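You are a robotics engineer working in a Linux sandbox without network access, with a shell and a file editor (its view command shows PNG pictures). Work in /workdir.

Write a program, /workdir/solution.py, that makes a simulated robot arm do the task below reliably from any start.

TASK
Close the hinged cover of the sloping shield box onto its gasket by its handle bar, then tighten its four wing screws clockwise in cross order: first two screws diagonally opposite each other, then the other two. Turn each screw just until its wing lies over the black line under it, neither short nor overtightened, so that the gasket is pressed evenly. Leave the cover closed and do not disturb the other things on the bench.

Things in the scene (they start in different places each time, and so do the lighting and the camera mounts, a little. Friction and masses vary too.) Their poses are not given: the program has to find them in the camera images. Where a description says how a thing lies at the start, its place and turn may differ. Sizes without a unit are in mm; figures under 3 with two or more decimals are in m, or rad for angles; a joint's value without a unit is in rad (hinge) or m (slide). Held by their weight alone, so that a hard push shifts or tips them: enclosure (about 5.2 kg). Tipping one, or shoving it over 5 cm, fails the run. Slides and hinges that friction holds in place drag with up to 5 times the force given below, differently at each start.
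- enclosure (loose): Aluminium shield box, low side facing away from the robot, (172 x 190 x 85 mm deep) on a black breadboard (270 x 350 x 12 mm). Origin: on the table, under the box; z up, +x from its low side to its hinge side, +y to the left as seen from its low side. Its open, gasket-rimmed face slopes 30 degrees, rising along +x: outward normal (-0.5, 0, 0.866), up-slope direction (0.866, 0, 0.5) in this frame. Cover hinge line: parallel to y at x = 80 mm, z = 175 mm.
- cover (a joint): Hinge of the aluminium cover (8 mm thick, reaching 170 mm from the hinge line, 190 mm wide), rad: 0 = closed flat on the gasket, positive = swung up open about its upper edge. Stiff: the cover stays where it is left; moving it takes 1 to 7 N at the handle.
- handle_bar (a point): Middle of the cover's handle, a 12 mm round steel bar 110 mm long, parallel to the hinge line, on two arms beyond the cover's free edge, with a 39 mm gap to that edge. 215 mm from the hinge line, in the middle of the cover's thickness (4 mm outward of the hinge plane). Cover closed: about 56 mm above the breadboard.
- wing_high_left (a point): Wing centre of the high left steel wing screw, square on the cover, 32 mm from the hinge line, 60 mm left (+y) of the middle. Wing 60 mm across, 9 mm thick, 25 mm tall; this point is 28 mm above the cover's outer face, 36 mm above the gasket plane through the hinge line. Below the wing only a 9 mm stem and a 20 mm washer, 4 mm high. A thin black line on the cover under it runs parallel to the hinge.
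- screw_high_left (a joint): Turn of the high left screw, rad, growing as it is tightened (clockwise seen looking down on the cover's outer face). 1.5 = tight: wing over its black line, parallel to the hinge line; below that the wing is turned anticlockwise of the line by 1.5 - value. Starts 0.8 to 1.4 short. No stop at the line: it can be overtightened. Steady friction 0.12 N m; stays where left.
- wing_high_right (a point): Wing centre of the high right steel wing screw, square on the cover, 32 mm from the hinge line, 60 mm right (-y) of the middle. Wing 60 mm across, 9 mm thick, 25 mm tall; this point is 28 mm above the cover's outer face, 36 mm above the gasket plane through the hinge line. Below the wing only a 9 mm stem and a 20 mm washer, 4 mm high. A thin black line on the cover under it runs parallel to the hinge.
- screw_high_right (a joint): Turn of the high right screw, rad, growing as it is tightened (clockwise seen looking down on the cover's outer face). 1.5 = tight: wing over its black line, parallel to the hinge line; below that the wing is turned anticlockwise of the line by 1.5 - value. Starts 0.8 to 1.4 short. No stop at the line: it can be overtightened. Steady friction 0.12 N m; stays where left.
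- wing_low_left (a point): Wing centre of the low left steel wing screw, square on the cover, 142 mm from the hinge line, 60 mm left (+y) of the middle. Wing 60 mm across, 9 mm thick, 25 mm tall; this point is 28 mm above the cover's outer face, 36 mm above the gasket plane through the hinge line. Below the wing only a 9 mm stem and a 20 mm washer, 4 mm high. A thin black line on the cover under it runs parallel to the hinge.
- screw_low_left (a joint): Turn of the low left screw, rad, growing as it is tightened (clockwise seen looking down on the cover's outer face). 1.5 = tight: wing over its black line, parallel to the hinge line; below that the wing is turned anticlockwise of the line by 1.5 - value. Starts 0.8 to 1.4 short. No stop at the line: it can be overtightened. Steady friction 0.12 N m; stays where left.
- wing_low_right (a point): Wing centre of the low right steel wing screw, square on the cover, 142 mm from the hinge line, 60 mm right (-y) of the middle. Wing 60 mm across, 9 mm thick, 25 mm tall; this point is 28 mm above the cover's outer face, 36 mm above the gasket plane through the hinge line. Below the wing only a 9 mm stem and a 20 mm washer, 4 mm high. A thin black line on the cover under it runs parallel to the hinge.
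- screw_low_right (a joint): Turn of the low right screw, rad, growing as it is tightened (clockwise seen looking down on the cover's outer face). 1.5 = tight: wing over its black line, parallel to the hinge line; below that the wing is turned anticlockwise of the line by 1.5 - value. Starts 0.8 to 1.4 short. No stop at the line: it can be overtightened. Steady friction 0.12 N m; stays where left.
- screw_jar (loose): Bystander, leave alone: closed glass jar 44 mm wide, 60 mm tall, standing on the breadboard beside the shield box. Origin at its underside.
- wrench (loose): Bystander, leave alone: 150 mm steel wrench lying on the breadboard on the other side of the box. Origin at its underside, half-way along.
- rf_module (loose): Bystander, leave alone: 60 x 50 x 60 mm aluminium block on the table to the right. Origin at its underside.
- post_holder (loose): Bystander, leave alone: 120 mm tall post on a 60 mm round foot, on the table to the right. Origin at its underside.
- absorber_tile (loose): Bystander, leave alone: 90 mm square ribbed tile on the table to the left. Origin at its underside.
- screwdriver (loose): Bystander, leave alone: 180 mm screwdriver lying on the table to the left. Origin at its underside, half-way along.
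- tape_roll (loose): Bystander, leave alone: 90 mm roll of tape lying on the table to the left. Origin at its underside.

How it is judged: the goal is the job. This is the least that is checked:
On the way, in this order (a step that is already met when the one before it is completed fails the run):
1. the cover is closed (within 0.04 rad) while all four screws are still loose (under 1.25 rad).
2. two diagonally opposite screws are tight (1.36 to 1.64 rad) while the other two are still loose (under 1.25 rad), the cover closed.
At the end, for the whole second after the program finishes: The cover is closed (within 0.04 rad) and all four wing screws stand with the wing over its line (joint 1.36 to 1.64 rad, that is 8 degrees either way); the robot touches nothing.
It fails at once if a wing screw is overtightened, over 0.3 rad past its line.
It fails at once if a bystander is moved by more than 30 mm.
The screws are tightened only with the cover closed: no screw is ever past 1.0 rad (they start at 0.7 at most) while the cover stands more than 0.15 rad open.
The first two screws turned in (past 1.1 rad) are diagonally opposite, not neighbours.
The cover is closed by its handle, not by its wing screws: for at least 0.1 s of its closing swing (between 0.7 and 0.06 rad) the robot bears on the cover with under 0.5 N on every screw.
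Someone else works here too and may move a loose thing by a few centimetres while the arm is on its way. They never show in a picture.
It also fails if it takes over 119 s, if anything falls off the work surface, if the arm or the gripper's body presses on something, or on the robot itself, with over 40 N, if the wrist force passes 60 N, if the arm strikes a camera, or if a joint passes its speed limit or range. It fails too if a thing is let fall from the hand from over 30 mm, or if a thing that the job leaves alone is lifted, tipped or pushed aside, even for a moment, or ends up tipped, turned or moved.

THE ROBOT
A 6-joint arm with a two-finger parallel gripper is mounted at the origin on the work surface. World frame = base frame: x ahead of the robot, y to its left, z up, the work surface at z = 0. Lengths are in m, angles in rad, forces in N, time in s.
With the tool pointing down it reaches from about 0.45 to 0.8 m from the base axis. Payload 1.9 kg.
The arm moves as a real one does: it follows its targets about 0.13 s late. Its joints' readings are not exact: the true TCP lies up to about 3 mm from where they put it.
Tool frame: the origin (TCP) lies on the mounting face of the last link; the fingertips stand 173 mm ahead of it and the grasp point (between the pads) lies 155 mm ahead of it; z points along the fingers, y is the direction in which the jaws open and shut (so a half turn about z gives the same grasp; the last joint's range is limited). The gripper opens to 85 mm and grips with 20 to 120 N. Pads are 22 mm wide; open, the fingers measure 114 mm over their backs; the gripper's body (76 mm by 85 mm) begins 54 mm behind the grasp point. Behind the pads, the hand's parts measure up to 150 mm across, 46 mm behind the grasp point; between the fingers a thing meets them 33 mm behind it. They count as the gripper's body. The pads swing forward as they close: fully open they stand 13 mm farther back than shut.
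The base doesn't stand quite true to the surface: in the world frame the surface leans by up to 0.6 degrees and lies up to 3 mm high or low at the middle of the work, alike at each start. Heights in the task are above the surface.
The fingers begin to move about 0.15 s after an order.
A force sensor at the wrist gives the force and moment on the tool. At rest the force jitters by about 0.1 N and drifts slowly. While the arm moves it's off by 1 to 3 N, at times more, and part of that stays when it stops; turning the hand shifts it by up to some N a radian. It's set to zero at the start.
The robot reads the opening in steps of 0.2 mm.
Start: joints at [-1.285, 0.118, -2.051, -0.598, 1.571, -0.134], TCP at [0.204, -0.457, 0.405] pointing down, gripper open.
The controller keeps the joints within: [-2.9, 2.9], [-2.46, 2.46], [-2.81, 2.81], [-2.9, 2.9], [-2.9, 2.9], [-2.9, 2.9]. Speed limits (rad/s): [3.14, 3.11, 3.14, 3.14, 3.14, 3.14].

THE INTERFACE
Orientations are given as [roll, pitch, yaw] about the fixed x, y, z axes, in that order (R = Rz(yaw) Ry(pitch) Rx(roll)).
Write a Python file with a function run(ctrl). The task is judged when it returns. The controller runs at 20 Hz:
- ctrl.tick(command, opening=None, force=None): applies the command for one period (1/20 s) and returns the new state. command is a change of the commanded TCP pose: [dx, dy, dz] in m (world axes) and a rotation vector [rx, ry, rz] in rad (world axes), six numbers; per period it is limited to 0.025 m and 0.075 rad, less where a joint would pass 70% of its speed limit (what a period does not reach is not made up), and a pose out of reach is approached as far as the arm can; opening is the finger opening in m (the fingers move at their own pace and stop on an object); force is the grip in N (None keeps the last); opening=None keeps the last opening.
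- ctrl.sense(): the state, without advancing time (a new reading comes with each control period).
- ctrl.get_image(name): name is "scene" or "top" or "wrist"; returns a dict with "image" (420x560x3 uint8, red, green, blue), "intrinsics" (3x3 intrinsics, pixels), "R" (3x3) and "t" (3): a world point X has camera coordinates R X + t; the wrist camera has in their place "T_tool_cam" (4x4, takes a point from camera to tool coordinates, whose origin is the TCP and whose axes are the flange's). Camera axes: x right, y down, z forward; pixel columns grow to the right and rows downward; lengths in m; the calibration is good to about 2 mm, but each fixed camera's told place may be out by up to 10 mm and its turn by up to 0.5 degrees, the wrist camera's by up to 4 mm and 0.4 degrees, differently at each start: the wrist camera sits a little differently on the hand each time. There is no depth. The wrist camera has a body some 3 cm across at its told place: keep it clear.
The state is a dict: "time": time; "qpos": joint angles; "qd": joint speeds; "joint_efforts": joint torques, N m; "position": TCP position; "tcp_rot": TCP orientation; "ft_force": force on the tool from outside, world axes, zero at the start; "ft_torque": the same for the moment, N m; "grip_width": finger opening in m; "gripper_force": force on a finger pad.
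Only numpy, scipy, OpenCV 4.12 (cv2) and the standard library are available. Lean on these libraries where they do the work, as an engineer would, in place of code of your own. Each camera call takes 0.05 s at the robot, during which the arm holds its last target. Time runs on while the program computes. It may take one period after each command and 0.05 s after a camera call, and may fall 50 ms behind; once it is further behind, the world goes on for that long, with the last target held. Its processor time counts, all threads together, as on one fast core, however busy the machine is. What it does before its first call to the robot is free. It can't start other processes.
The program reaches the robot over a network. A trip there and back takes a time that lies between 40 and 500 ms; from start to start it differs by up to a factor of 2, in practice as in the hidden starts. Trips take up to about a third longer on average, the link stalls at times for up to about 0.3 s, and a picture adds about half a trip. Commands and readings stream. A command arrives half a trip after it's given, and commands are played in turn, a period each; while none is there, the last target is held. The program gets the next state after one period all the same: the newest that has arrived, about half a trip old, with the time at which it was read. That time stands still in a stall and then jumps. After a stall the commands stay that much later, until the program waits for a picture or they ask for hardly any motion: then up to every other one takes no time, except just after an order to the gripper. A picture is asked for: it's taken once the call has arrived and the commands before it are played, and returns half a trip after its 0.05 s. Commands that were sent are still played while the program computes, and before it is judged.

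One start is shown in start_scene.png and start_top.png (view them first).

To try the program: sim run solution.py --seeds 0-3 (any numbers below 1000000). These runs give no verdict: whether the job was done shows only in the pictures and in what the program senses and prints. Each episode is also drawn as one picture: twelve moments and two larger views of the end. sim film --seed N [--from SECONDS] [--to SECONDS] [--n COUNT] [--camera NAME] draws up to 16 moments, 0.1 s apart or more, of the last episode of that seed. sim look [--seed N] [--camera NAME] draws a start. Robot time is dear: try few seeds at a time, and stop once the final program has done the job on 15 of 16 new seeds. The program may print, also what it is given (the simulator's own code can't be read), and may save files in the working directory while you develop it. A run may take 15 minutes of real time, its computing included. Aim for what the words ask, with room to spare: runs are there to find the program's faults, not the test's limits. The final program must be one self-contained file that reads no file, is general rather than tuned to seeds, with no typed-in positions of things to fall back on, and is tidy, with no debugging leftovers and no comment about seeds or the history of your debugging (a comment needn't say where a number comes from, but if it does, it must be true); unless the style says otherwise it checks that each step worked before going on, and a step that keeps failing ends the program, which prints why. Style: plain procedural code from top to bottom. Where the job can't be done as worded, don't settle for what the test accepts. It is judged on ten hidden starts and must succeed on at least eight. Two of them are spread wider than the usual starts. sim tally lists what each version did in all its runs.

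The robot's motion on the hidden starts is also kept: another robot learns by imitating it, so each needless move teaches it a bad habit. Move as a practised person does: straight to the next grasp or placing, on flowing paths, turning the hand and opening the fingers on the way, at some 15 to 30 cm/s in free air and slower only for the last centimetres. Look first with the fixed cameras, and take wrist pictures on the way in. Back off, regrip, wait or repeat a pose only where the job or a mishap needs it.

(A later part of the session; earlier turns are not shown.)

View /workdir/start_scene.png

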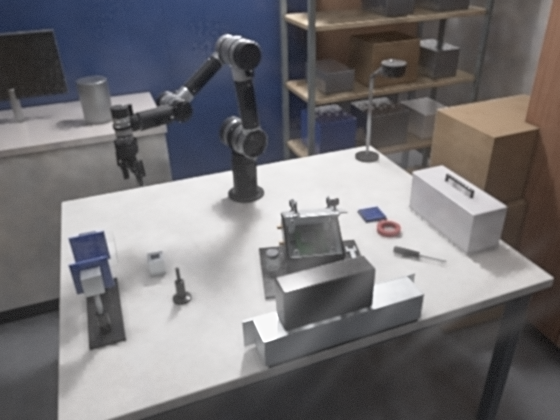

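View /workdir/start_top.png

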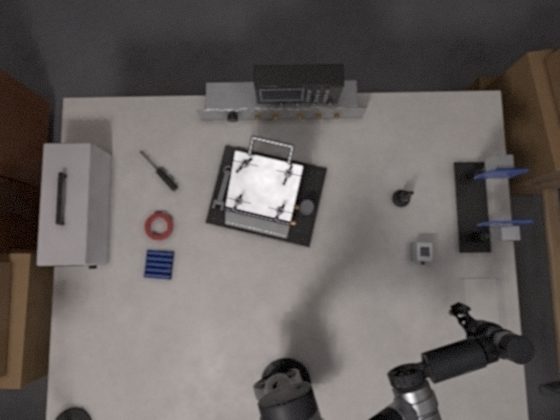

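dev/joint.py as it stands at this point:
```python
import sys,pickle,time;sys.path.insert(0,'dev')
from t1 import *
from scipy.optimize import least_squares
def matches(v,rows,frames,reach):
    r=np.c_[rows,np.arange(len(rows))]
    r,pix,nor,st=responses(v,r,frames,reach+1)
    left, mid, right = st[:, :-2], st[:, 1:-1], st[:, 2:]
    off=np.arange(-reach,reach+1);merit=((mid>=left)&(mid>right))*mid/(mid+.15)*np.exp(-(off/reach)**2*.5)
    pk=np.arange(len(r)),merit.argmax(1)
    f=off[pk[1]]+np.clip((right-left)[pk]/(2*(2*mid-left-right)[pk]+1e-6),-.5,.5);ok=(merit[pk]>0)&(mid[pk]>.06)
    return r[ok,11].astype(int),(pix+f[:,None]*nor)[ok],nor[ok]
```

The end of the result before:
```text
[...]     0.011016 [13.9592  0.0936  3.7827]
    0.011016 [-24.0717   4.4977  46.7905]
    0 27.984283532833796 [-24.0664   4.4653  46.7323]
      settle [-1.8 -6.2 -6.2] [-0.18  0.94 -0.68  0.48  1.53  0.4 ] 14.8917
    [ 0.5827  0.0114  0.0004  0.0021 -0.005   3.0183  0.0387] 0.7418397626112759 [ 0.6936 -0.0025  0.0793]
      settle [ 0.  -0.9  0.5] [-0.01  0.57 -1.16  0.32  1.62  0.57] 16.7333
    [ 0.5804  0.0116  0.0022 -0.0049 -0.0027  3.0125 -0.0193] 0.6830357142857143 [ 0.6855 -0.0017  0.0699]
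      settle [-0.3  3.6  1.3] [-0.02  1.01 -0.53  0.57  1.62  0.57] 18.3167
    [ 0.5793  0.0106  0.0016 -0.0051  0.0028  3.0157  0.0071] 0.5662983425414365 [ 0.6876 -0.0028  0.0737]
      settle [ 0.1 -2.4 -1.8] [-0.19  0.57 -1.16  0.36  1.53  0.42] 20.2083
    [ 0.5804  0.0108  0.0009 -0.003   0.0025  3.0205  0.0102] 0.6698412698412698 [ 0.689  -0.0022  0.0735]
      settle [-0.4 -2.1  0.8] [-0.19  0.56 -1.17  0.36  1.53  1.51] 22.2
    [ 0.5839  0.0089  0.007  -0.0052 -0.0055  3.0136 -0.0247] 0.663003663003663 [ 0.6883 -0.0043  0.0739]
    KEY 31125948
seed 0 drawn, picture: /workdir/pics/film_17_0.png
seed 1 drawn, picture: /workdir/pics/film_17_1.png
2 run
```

```bash
cd /workdir; cat > dev/t4.py <<'E'
import sys,pickle,numpy as np,cv2
from scipy.spatial.transform import Rotation as Ro
np.set_printoptions(precision=2,suppress=True,linewidth=170)
ims=[]
for s in (0,1):
    log,pics=pickle.load(open(f'dev/r{s}.pkl','rb'))
    ims+= [p[1]['image'][...,::-1] for p in pics[2:8]]
    p=log[0][2]['position'].copy()
    if s==1:
      for i,(c,o,r) in enumerate(log[:260]):
        p+=c[:3]
        if i%4==0 and i>40: print(i,r['time'],o,(r['position']-p)*1000,r['ft_force'],round(r['grip_width']*1000,1),round(r['gripper_force'],1))
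cv2.imwrite('dev/o.png',np.vstack([np.hstack(ims[i*3:i*3+3]) for i in range(4)]))
E
python3 dev/t4.py
```

View /workdir/dev/o.png

View /workdir/pics/film_17_1.png

```text
44 3.1167 0.04 [-79.14 -84.28 -15.79] [ 0.02 -0.81  0.34] 39.9 0.0
48 3.3083 0.04 [-76.02 -91.01 -13.83] [-1.22  0.43 -0.25] 39.9 0.0
52 3.5083 0.04 [-63.05 -95.4   -9.71] [-2.13 -0.33  0.54] 39.9 0.0
56 3.7167 0.04 [-33.02 -70.1   -2.38] [-0.86 -0.51 -0.04] 39.9 0.0
60 3.9167 0.04 [ -7.45 -24.03   3.11] [-1.56  0.68 -1.01] 39.9 0.0
64 4.5667 0.04 [-0.4   0.05  7.75] [-1.23 -0.41 -0.2 ] 39.9 0.0
68 4.775 0.04 [-1.32  3.14 38.94] [-1.31 -0.35  0.14] 39.9 0.0
72 4.975 0.04 [-0.71  6.83 65.06] [-1.29 -0.67  0.9 ] 39.9 0.0
76 5.1667 0.04 [-1.1  10.41 74.53] [-1.33 -0.63  0.3 ] 39.9 0.0
80 5.35 0.04 [-1.42 12.35 80.82] [-1.3  -1.42  0.11] 39.9 0.0
84 5.5667 0.04 [-2.41 11.47 74.85] [0.37 0.02 0.92] 39.9 0.0
88 5.775 0.04 [-1.21  8.33 41.71] [-1.3   0.19 -0.34] 39.9 0.0
92 6.3833 0.04 [0.84 4.73 6.61] [12.05  0.75  8.38] 39.9 7.8
96 6.6167 0.04 [ 0.46  6.24 12.14] [12.08  0.71  8.41] 39.9 7.8
100 6.7917 0.04 [-0.56 10.39 27.23] [11.99  0.71  8.51] 39.9 7.7
104 7.0 0.04 [-0.49 11.97 31.64] [16.44  3.44 10.04] 39.9 9.6
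108 7.1833 0 [ 0.19  9.43 20.35] [13.85  4.26  7.22] 39.9 8.2
112 7.4 0 [0.89 6.43 7.11] [12.87  3.86  5.3 ] 39.9 7.1
116 7.6083 0 [1.02 5.24 5.32] [ 9.16 -0.61  2.6 ] 28.2 5.3
120 7.8083 0 [0.84 4.53 4.59] [14.05  0.17  3.47] 11.0 23.2
124 8.0167 0 [0.84 4.48 4.62] [14.03  0.1   3.78] 11.0 23.2
128 8.2167 0 [0.85 4.53 4.6 ] [14.03  0.16  3.65] 11.0 23.2
132 8.4167 0 [0.81 4.52 4.69] [14.03  0.09  3.76] 11.0 23.2
136 8.6083 0 [-2.02  4.77  9.65] [14.02  0.12  3.77] 11.0 23.2
140 8.8167 0 [-9.36  5.36 23.76] [13.83 -0.1   5.02] 11.0 23.3
144 9.0083 0 [-14.08   5.68  34.79] [13.12 -0.79  4.12] 11.0 23.3
148 9.2083 0 [-13.     5.42  36.87] [11.34 -2.    4.63] 11.0 23.2
152 9.4083 0 [-10.8    5.02  36.48] [ 8.41 -1.25  2.47] 11.0 23.2
156 9.6083 0 [-8.63  4.69 36.06] [ 5.05 -2.23  2.95] 11.0 23.1
160 9.7667 0 [-7.38  4.44 39.05] [ 2.54 -2.64  3.45] 11.0 23.2
164 9.975 0 [-4.83  3.77 37.01] [-0.63  5.84  3.19] 11.0 23.4
168 10.2167 0 [-2.34  3.4  32.51] [-7.6   5.19  6.52] 11.0 23.5
172 10.4083 0 [-0.65  3.14 31.11] [-14.32   6.16   9.27] 11.0 23.8
176 10.6083 0 [-0.07  2.97 20.48] [-16.58   4.57  11.53] 11.0 24.1
180 10.8167 0 [0.1  2.96 8.27] [-31.7    4.36  43.34] 11.0 28.5
184 11.0167 0 [1.05 2.84 7.92] [-25.27   4.55  47.45] 11.0 28.4
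188 11.2167 0 [1.1  2.83 7.9 ] [-24.12   4.53  46.9 ] 11.0 28.2
192 11.4167 0 [1.6  2.74 8.75] [-24.1    4.46  46.72] 11.0 28.2
196 11.6167 0 [1.61 2.77 8.77] [-24.12   4.48  46.69] 11.0 28.2
200 11.7917 0 [1.61 2.77 8.76] [-24.05   4.41  46.69] 11.0 28.2
204 11.9583 0.03 [1.6  2.77 8.77] [-24.08   4.44  46.75] 11.0 28.2
208 12.2083 0.03 [1.61 2.77 8.78] [-24.1    4.5   46.72] 11.0 28.2
212 12.4167 0.03 [0.81 2.1  4.03] [-1.02 -0.77 -0.78] 23.1 0.0
216 12.5917 0.03 [-0.53  0.97 -1.12] [-0.32 -0.02 -0.09] 30.0 0.0
220 12.8 0.03 [ -9.34   2.21 -18.05] [-0.64 -0.29 -0.15] 30.0 0.0
224 13.0 0.03 [-19.66   9.99 -46.56] [-0.66 -0.92 -0.29] 30.0 0.0
228 13.1917 0.03 [-14.64  18.43 -52.15] [-0.78  0.12 -0.32] 30.0 0.0
232 13.4083 0.03 [ -2.95  21.96 -40.51] [-0.34 -0.57 -1.3 ] 30.0 0.0
236 13.5833 0.03 [  5.06  23.48 -32.37] [-0.54 -0.49 -0.61] 30.0 0.0
240 13.8 0.03 [ 11.69  21.04 -20.69] [ 1.15 -1.18 -1.21] 30.0 0.0
244 14.0167 0.03 [ 17.74  17.82 -10.78] [ 1.28 -0.33 -1.43] 30.0 0.0
248 14.1583 0.03 [22.02 13.69 -1.48] [ 1.75  1.07 -0.53] 30.0 0.0
252 14.4167 0.03 [11.42  3.1   5.56] [ 1.45  1.   -1.76] 30.0 0.0
256 15.0833 0.03 [ 1.81 -2.53 -1.14] [ 1.72  1.34 -1.65] 30.0 0.0
```

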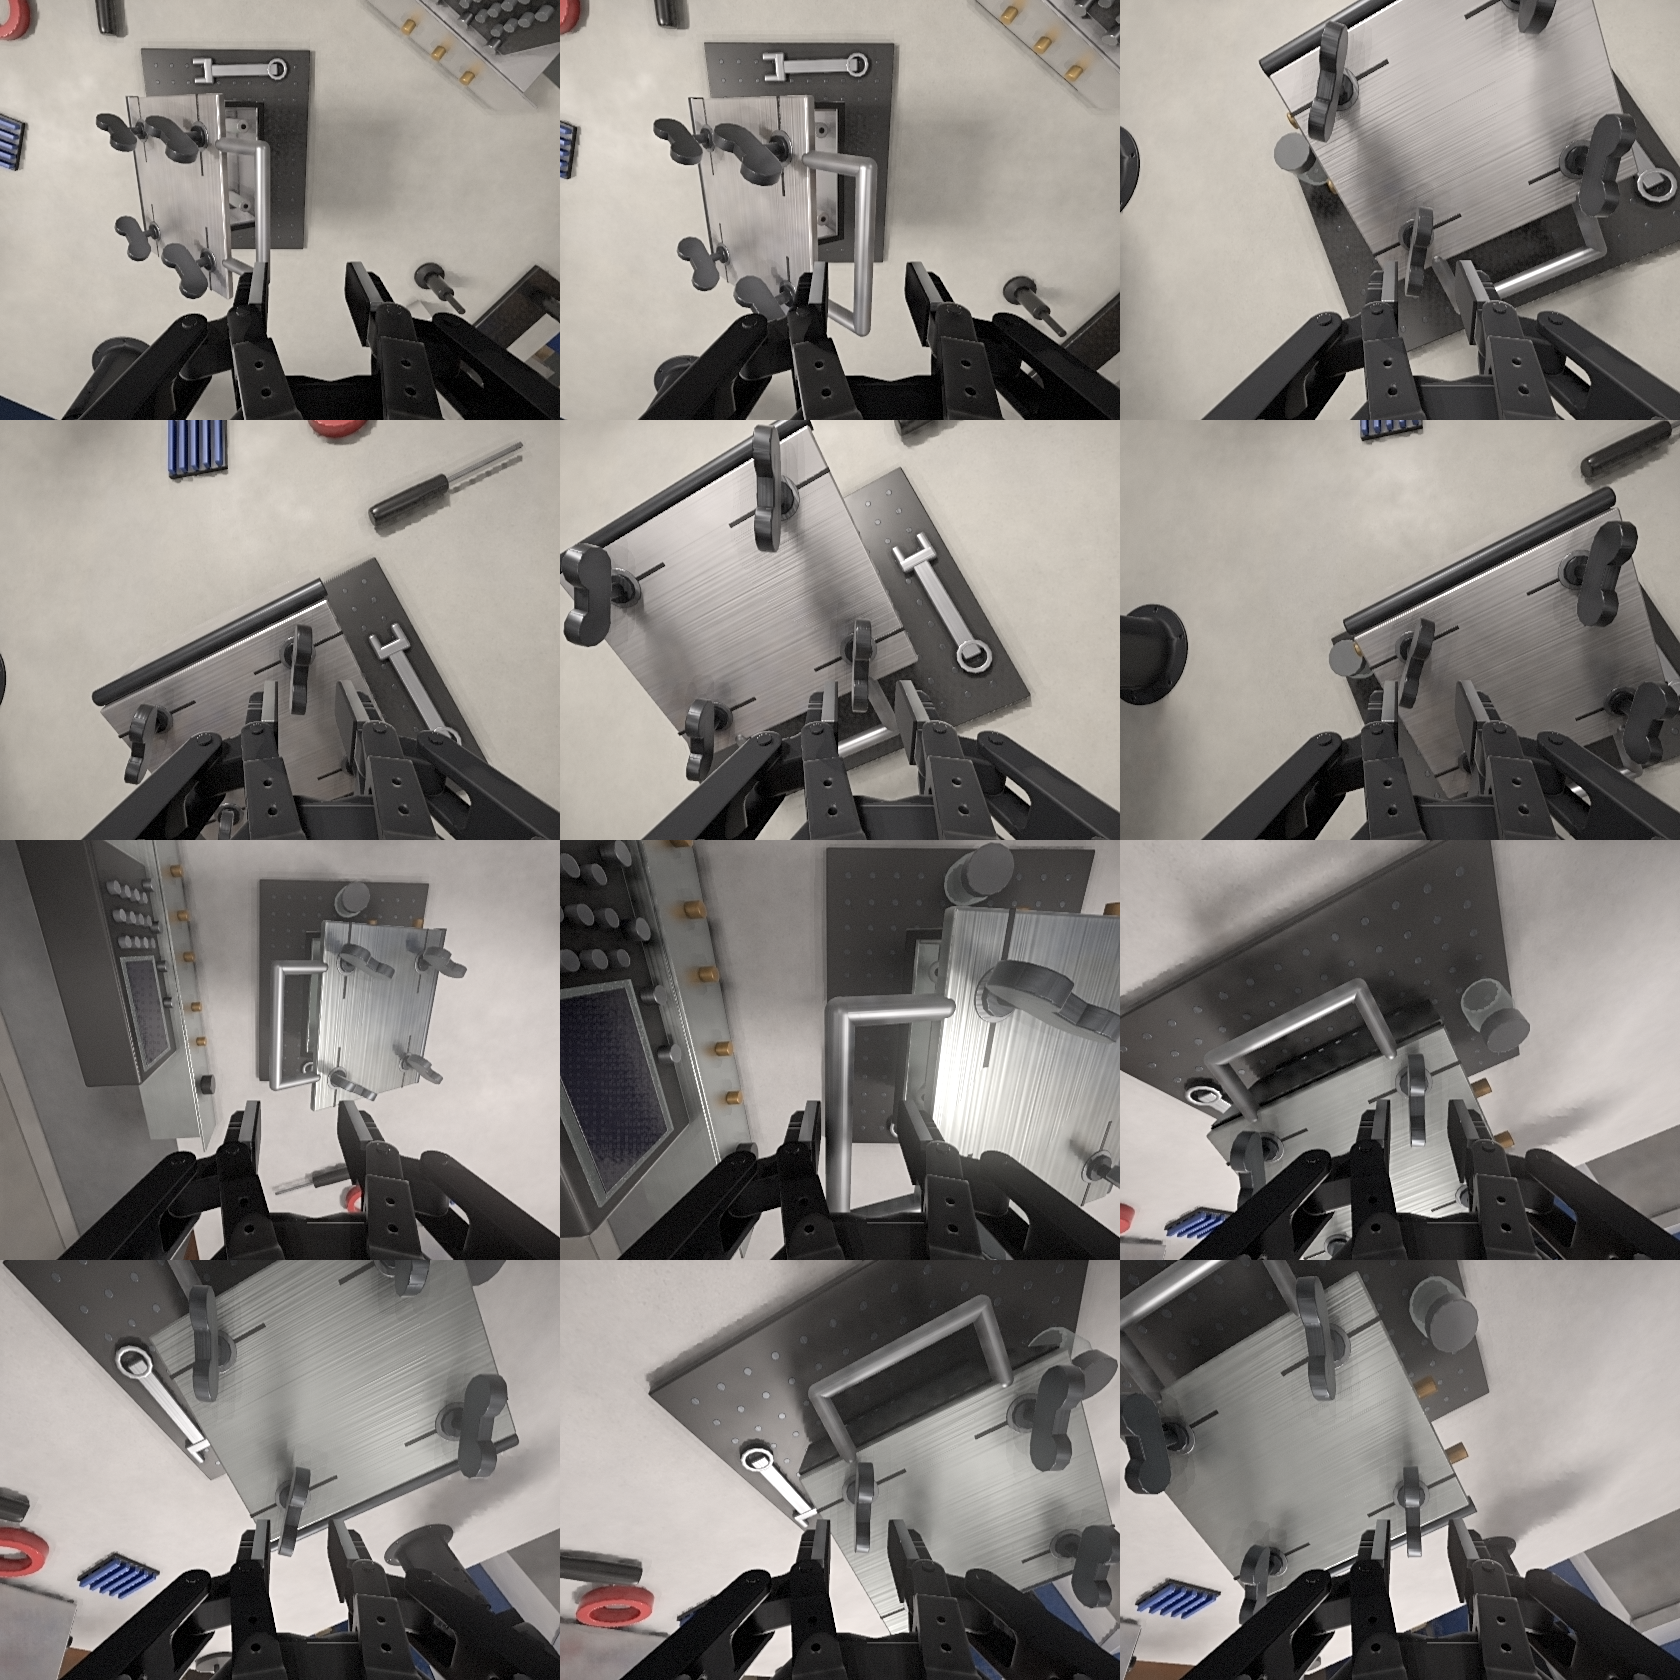

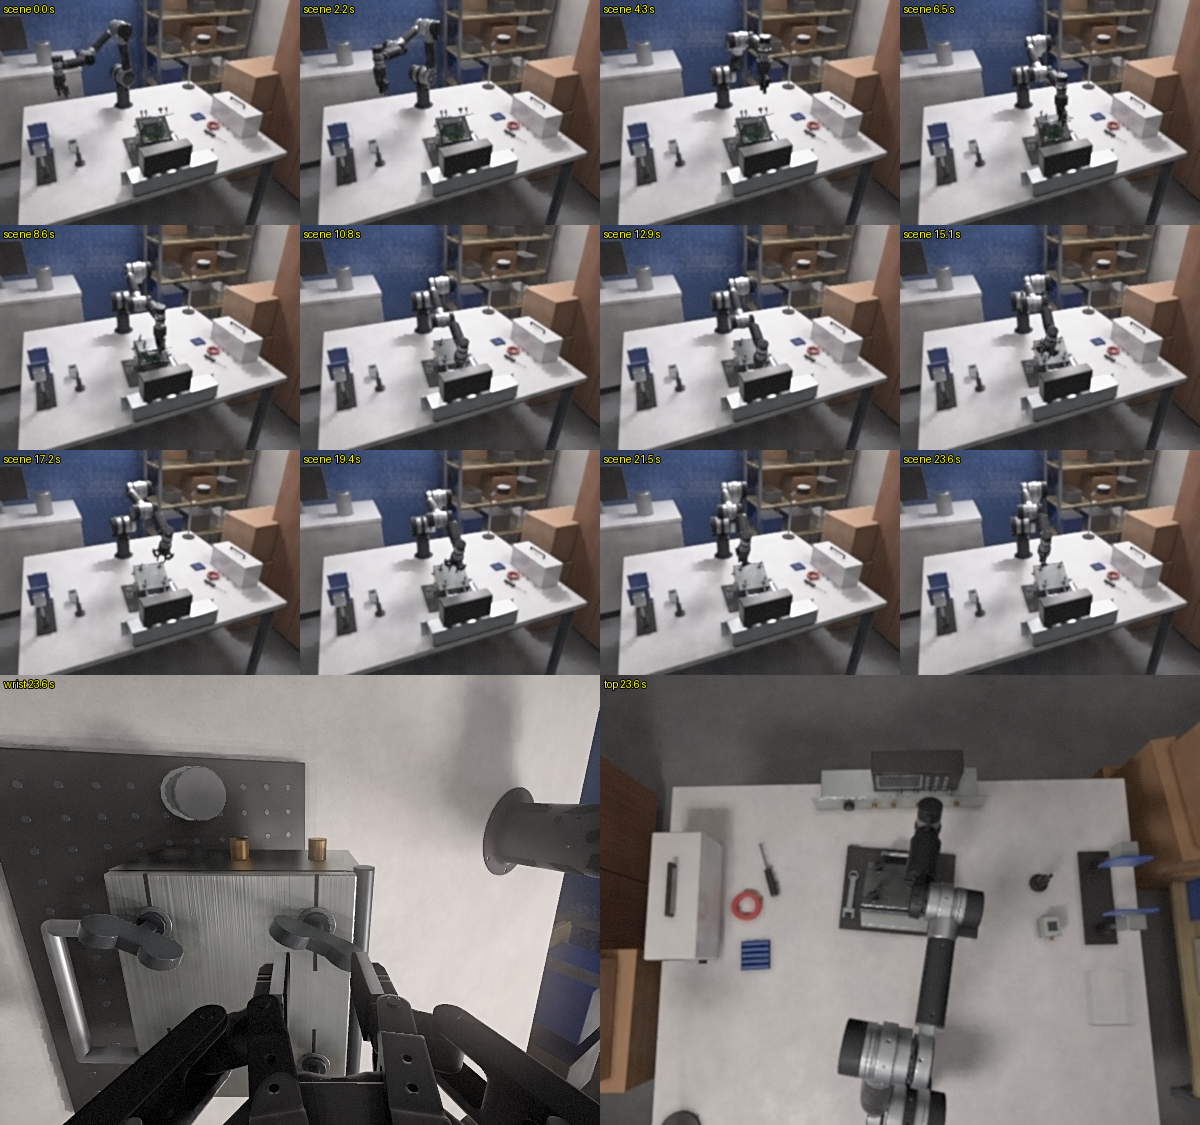

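```bash
cd /workdir; cat > dev/t5.py <<'E'
import sys;sys.path.insert(0,'dev')
from joint import *
exec(open('dev/mot.py').read())
np.set_printoptions(precision=4,suppress=True,linewidth=170)
out=[]
for s,b0,th in((0,[.533,.056,.003,0,0,2.155],1.25),(1,[.58,.012,0,0,0,3.02],.95)):
    log,pics=pickle.load(open(f'dev/r{s}.pkl','rb'))
    im=pics[1][1];v=make_view(im['image'],im['intrinsics'],im['T_tool_cam'])
    st,q=fit_edges(v,lambda s:pad_edges(),lambda s:frame(s)[None],np.zeros(3),np.zeros(3),np.full(3,.004),(14,10,6,3,2,2));cam=frame(-st)@im['T_tool_cam']
    for k,(n,im,stt,i) in enumerate(pics[2:]):
        v=make_view(im['image'],im['intrinsics'],sensed_tool(stt)@cam,stt['grip_width'])
        print([ (log[j][2]['time'],((log[j][2]['position']-stt['position'])*1000).round(1)) for j in (i-1,i,i+2) if j<len(log)],stt['time'],stt['qd'].round(3))
        R=[]
        for a in (np.arange(.5,1.4,.05) if k<2 else [0]):
            box=np.r_[b0,a];R.append(fit_edges(v,lambda b:box_edges(b,v['camera'][:3,3]),box_frames,box,box,np.array([.02,.02,.004,.01,.01,.1,.2 if k<2 else 1e-4]),(12,8,6,4,3,2,2))+(v['dbg'],))
        b,q,v['dbg']=max(R,key=lambda r:r[1]);print(s,k,b,q,[round(r[1],2) for r in R])
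        out.append(show(im['image'],v,2)[:660,100:1060])
cv2.imwrite('dev/o.png',np.vstack([np.hstack([out[i] for i in r]) for r in((1,4),(7,9),(10,13))]))
E
python3 dev/t5.py
```

View /workdir/dev/o.png

```text
[(4.0583, array([ -6.9, -27.1,   1.1])), (4.6167, array([ 0.2, -0.1, -0.3])), (4.7083, array([ 0.3, -0.1, -0.4]))] 4.5 [-0.     0.008  0.004  0.002  0.     0.001]
0 0 [ 0.5339  0.0598  0.0072 -0.0143 -0.0005  2.1555  1.2483] 0.6644144144144144 [np.float64(0.4), np.float64(0.41), np.float64(0.42), np.float64(0.44), np.float64(0.49), np.float64(0.5), np.float64(0.5), np.float64(0.49), np.float64(0.5), np.float64(0.49), np.float64(0.47), np.float64(0.54), np.float64(0.54), np.float64(0.55), np.float64(0.47), np.float64(0.66), np.float64(0.66), np.float64(0.62)]
[(5.425, array([ 5.3, -8.1, 15.2])), (5.9167, array([-0.1,  0. ,  0. ])), (5.9917, array([-0.2,  0. , -0. ]))] 5.8583 [ 0.    -0.007 -0.009 -0.009 -0.006  0.001]
0 1 [ 0.5348  0.0589  0.0076 -0.0151 -0.0028  2.1563  1.2498] 0.8004338394793926 [np.float64(0.38), np.float64(0.45), np.float64(0.45), np.float64(0.45), np.float64(0.45), np.float64(0.45), np.float64(0.46), np.float64(0.44), np.float64(0.52), np.float64(0.53), np.float64(0.53), np.float64(0.47), np.float64(0.54), np.float64(0.53), np.float64(0.61), np.float64(0.7), np.float64(0.8), np.float64(0.77)]
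[(17.5, array([ 9.6, -3.4,  8.3])), (18.0167, array([-0.1,  0. ,  0.1])), (18.1083, array([-0.2,  0. ,  0.1]))] 17.95 [-0.    -0.005 -0.006 -0.006  0.002 -0.003]
0 2 [ 0.5319  0.0584  0.005  -0.0197 -0.0004  2.1511  0.    ] 0.5289855072463768 [np.float64(0.53)]
[(19.3417, array([ -7.1, -23.1,  -4.3])), (19.8833, array([0.1, 0. , 0. ])), (19.9833, array([ 0.1,  0. , -0. ]))] 19.8 [-0.001  0.002  0.003  0.001  0.001  0.002]
0 3 [ 0.5301  0.0578  0.0014 -0.0042  0.0082  2.1549  0.    ] 0.8582677165354331 [np.float64(0.86)]
[(20.9667, array([-7.7, 13. ,  7.1])), (21.4917, array([ 0., -0.,  0.])), (21.5917, array([ 0. , -0. ,  0.1]))] 21.4417 [ 0.     0.     0.001  0.    -0.001 -0.001]
0 4 [ 0.5323  0.0563  0.0026 -0.0079  0.0075  2.1543  0.    ] 0.6236559139784946 [np.float64(0.62)]
[(22.8333, array([ 38.5,  -3.4, -14.5])), (23.475, array([-0.2,  0.1,  0. ])), (23.575, array([-0.4,  0.1,  0.3]))] 23.3917 [-0.    -0.005 -0.006  0.004 -0.     0.   ]
0 5 [ 0.5305  0.0578 -0.0006 -0.0027  0.0078  2.1556  0.    ] 0.5568862275449101 [np.float64(0.56)]
[(24.9583, array([-1.4,  1.1,  1.2]))] 25.5417 [-0.001  0.009  0.008 -0.001  0.005  0.009]
0 6 [ 0.5292  0.0568 -0.0042 -0.0019  0.0063  2.1492 -0.    ] 0.6854460093896714 [np.float64(0.69)]
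[(3.9167, array([ -6.6, -23.5,   1.2])), (4.425, array([ 0.3, -0. , -0.6])), (4.525, array([ 0.6, -0.1, -1. ]))] 4.325 [ 0.001  0.013  0.008  0.003 -0.012  0.004]
1 0 [ 0.5748  0.0199 -0.0021  0.0076  0.0002  3.0503  0.5906] 0.48296593186372744 [np.float64(0.48), np.float64(0.48), np.float64(0.48), np.float64(0.48), np.float64(0.48), np.float64(0.48), np.float64(0.48), np.float64(0.48), np.float64(0.43), np.float64(0.34), np.float64(0.37), np.float64(0.32), np.float64(0.32), np.float64(0.32), np.float64(0.3), np.float64(0.29), np.float64(0.26), np.float64(0.26)]
[(5.9333, array([-0.2,  1.8, 17.8])), (6.3833, array([-0.,  0., -0.])), (6.5167, array([-0., -0.,  0.]))] 6.3333 [ 0.    -0.    -0.003 -0.005 -0.    -0.   ]
1 1 [ 0.5787  0.0176  0.0002  0.002  -0.001   3.0471  1.1887] 0.45517241379310347 [np.float64(0.44), np.float64(0.38), np.float64(0.34), np.float64(0.33), np.float64(0.35), np.float64(0.29), np.float64(0.35), np.float64(0.38), np.float64(0.4), np.float64(0.31), np.float64(0.36), np.float64(0.35), np.float64(0.36), np.float64(0.37), np.float64(0.46), np.float64(0.44), np.float64(0.44), np.float64(0.44)]
[(14.4417, array([9.4, 2.5, 5.1])), (14.9417, array([-0.1,  0. ,  0.2])), (15.0833, array([-0.2,  0. ,  0.5]))] 14.8917 [ 0.    -0.012 -0.011 -0.007 -0.001 -0.004]
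1 2 [ 0.5837  0.0115  0.0018 -0.004  -0.0127  3.0208  0.    ] 0.5934718100890207 [np.float64(0.59)]
[(16.325, array([  9.7, -17.1,  -6.7])), (16.75, array([-0.,  0., -0.])), (16.9, array([-0.1,  0.4, -0.1]))] 16.7333 [ 0.005  0.001 -0.002 -0.002  0.004  0.004]
1 3 [ 0.5787  0.0123  0.0007 -0.0022  0.0055  3.0195 -0.    ] 0.6977777777777778 [np.float64(0.7)]
[(17.8917, array([-16.9,   4.1,  11. ])), (18.4167, array([ 0.1, -1.3,  0.2])), (18.5083, array([ 0.2, -1.9, -0.3]))] 18.3167 [-0.019 -0.     0.013  0.015 -0.01  -0.006]
1 4 [ 0.5798  0.0104  0.0026 -0.0083  0.0036  3.0137 -0.    ] 0.6 [np.float64(0.6)]
[(19.7583, array([11. , 10.3, -6.3])), (20.2167, array([-0.,  0.,  0.])), (20.35, array([-0.2,  0. ,  0.4]))] 20.2083 [-0.002 -0.007 -0.006 -0.006  0.001 -0.   ]
1 5 [ 0.5819  0.0108  0.0016 -0.0025 -0.0048  3.0208  0.    ] 0.7310126582278481 [np.float64(0.73)]
[(21.75, array([ 0. , -0. , -0.1]))] 22.2 [-0.    -0.    -0.001 -0.001 -0.     0.008]
1 6 [ 0.5807  0.009   0.003  -0.0084  0.0039  3.0145 -0.    ] 0.5434782608695652 [np.float64(0.54)]
```

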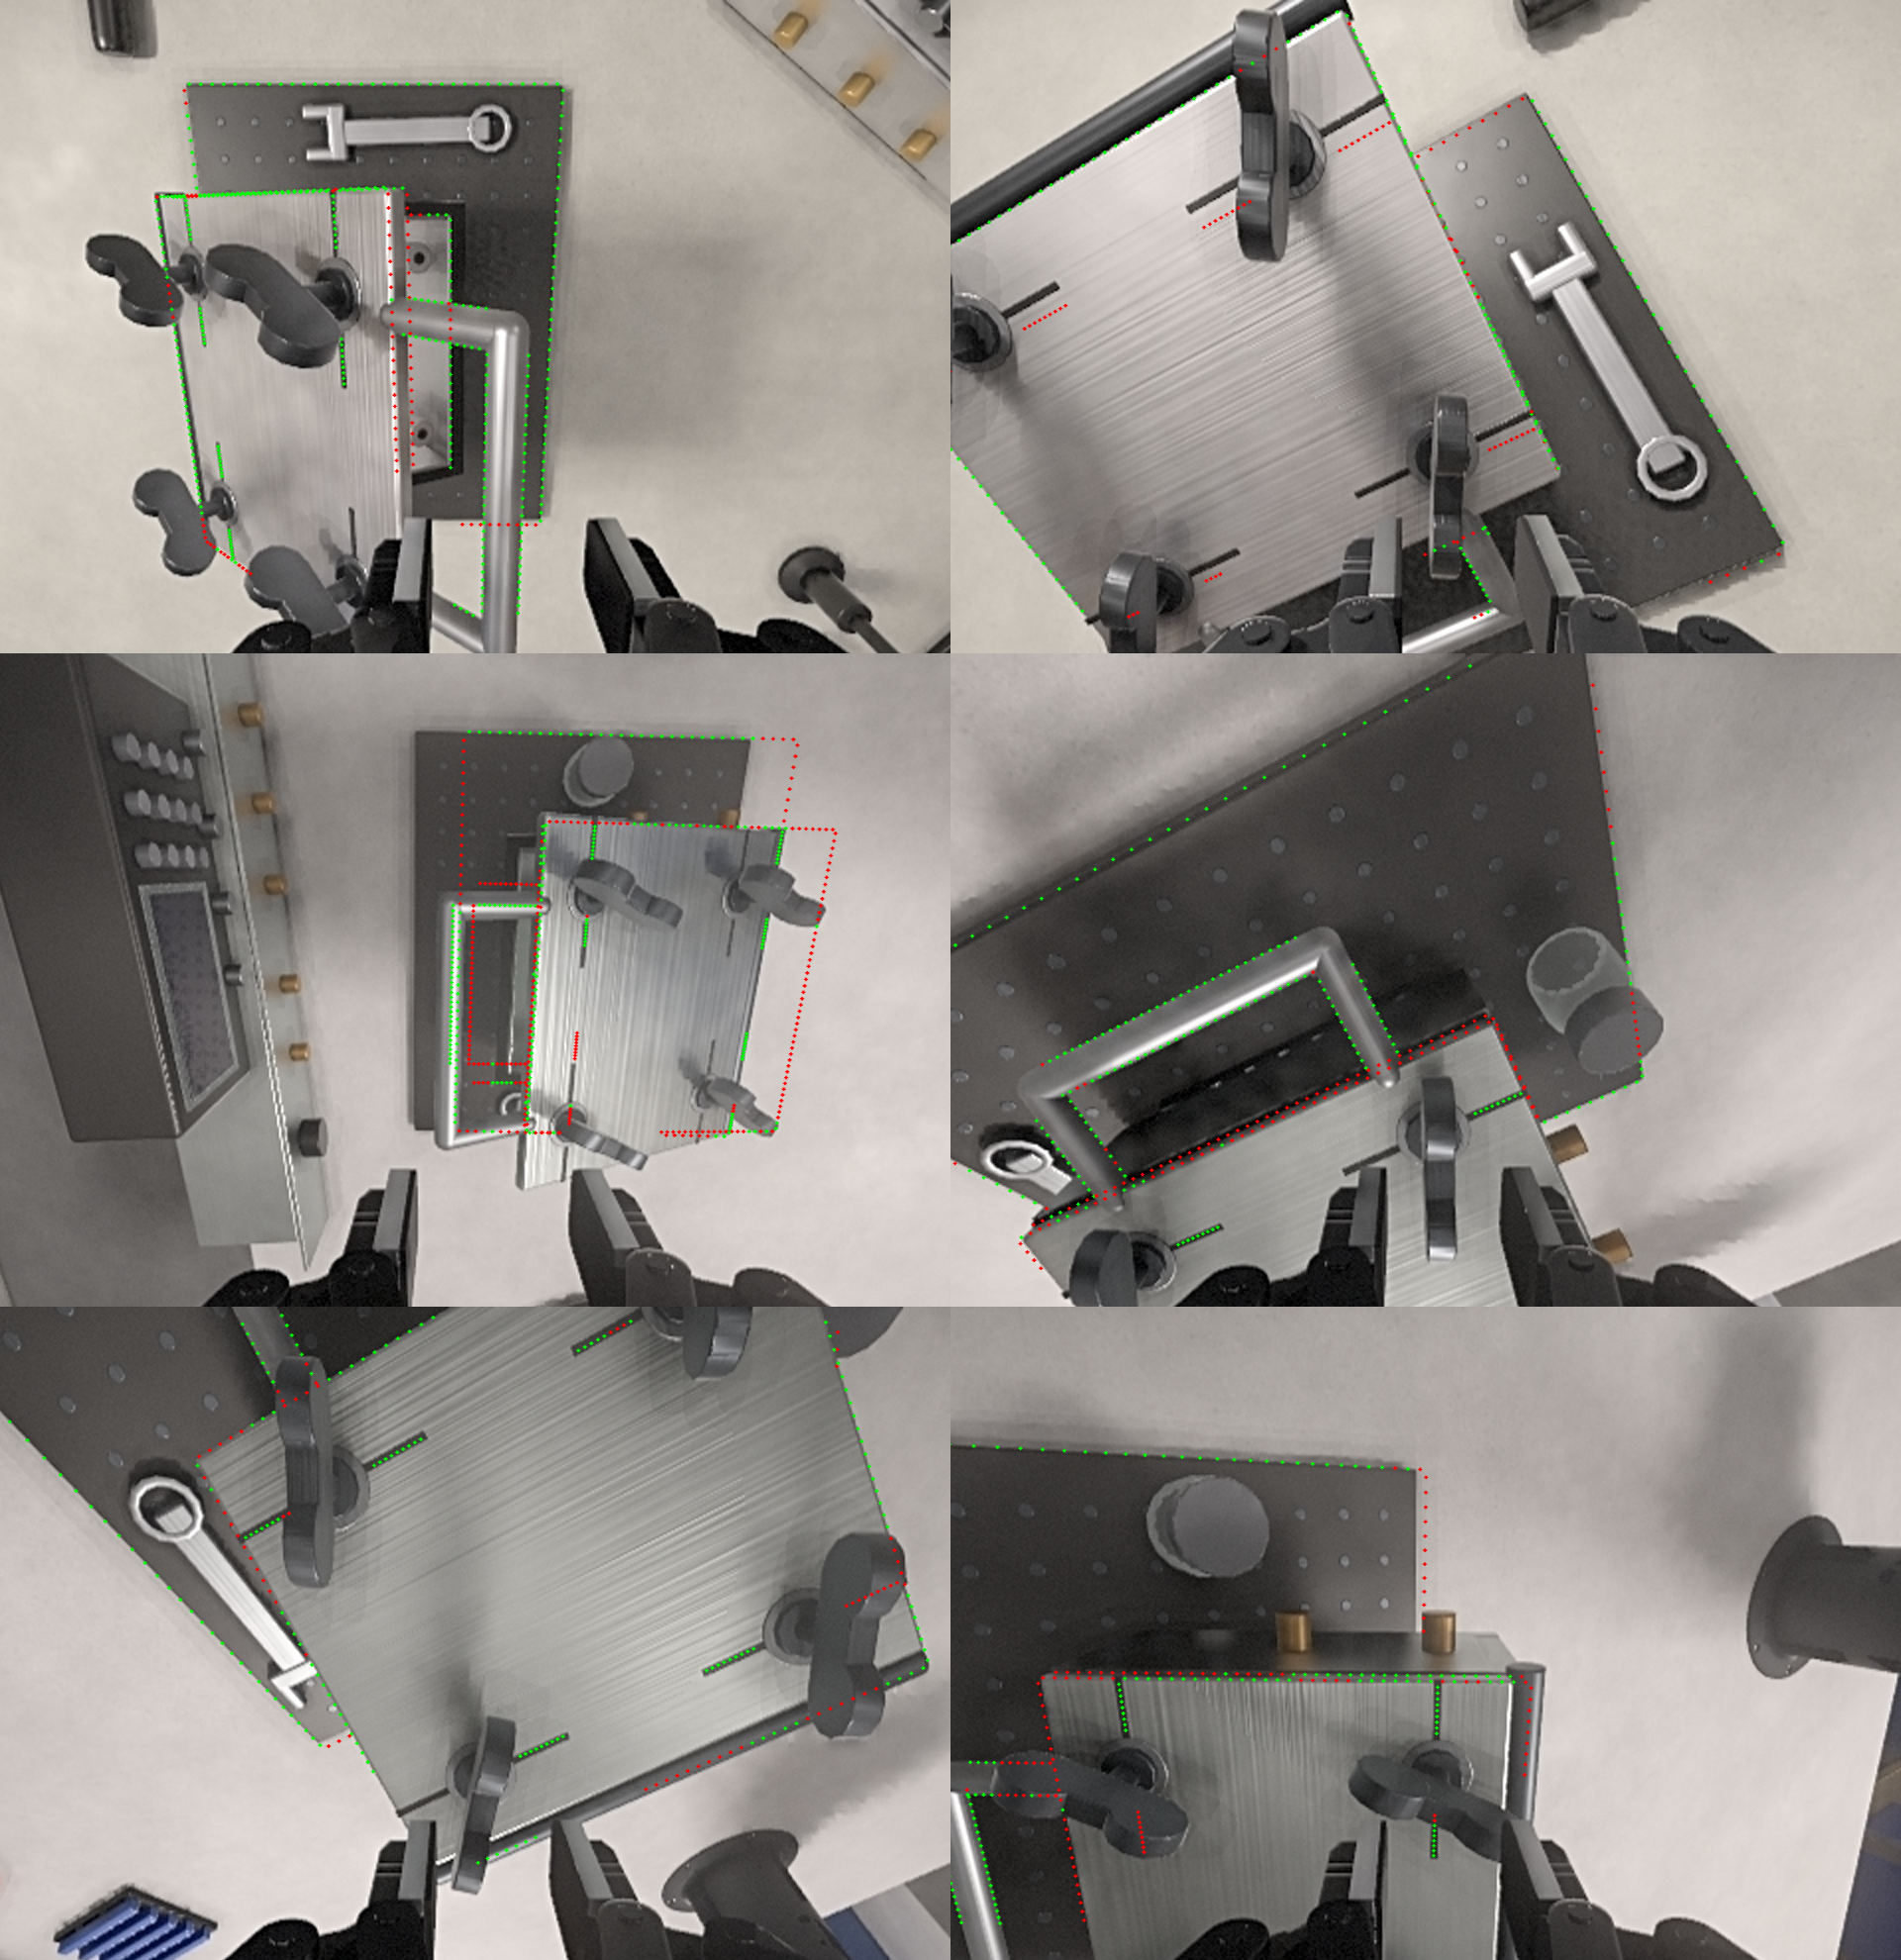

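```bash
cd /workdir; python3 - <<'E'
import pickle,cv2,numpy as np
P0=pickle.load(open('dev/r0.pkl','rb'))[1];P1=pickle.load(open('dev/r1.pkl','rb'))[1]
def c(p,x,y): return cv2.resize((255*(p[1]['image'][y:y+150,x:x+160,::-1]/255.)**.7).astype(np.uint8),None,fx=4,fy=4,interpolation=cv2.INTER_CUBIC)
cv2.imwrite('dev/o.png',np.vstack([np.hstack([c(P0[3],90,90),c(P0[4],400,90),c(P0[6],0,100)]),np.hstack([c(P1[8],50,150),c(P1[8],230,150),c(P1[5],390,90)])]))
E
```

View /workdir/dev/o.png

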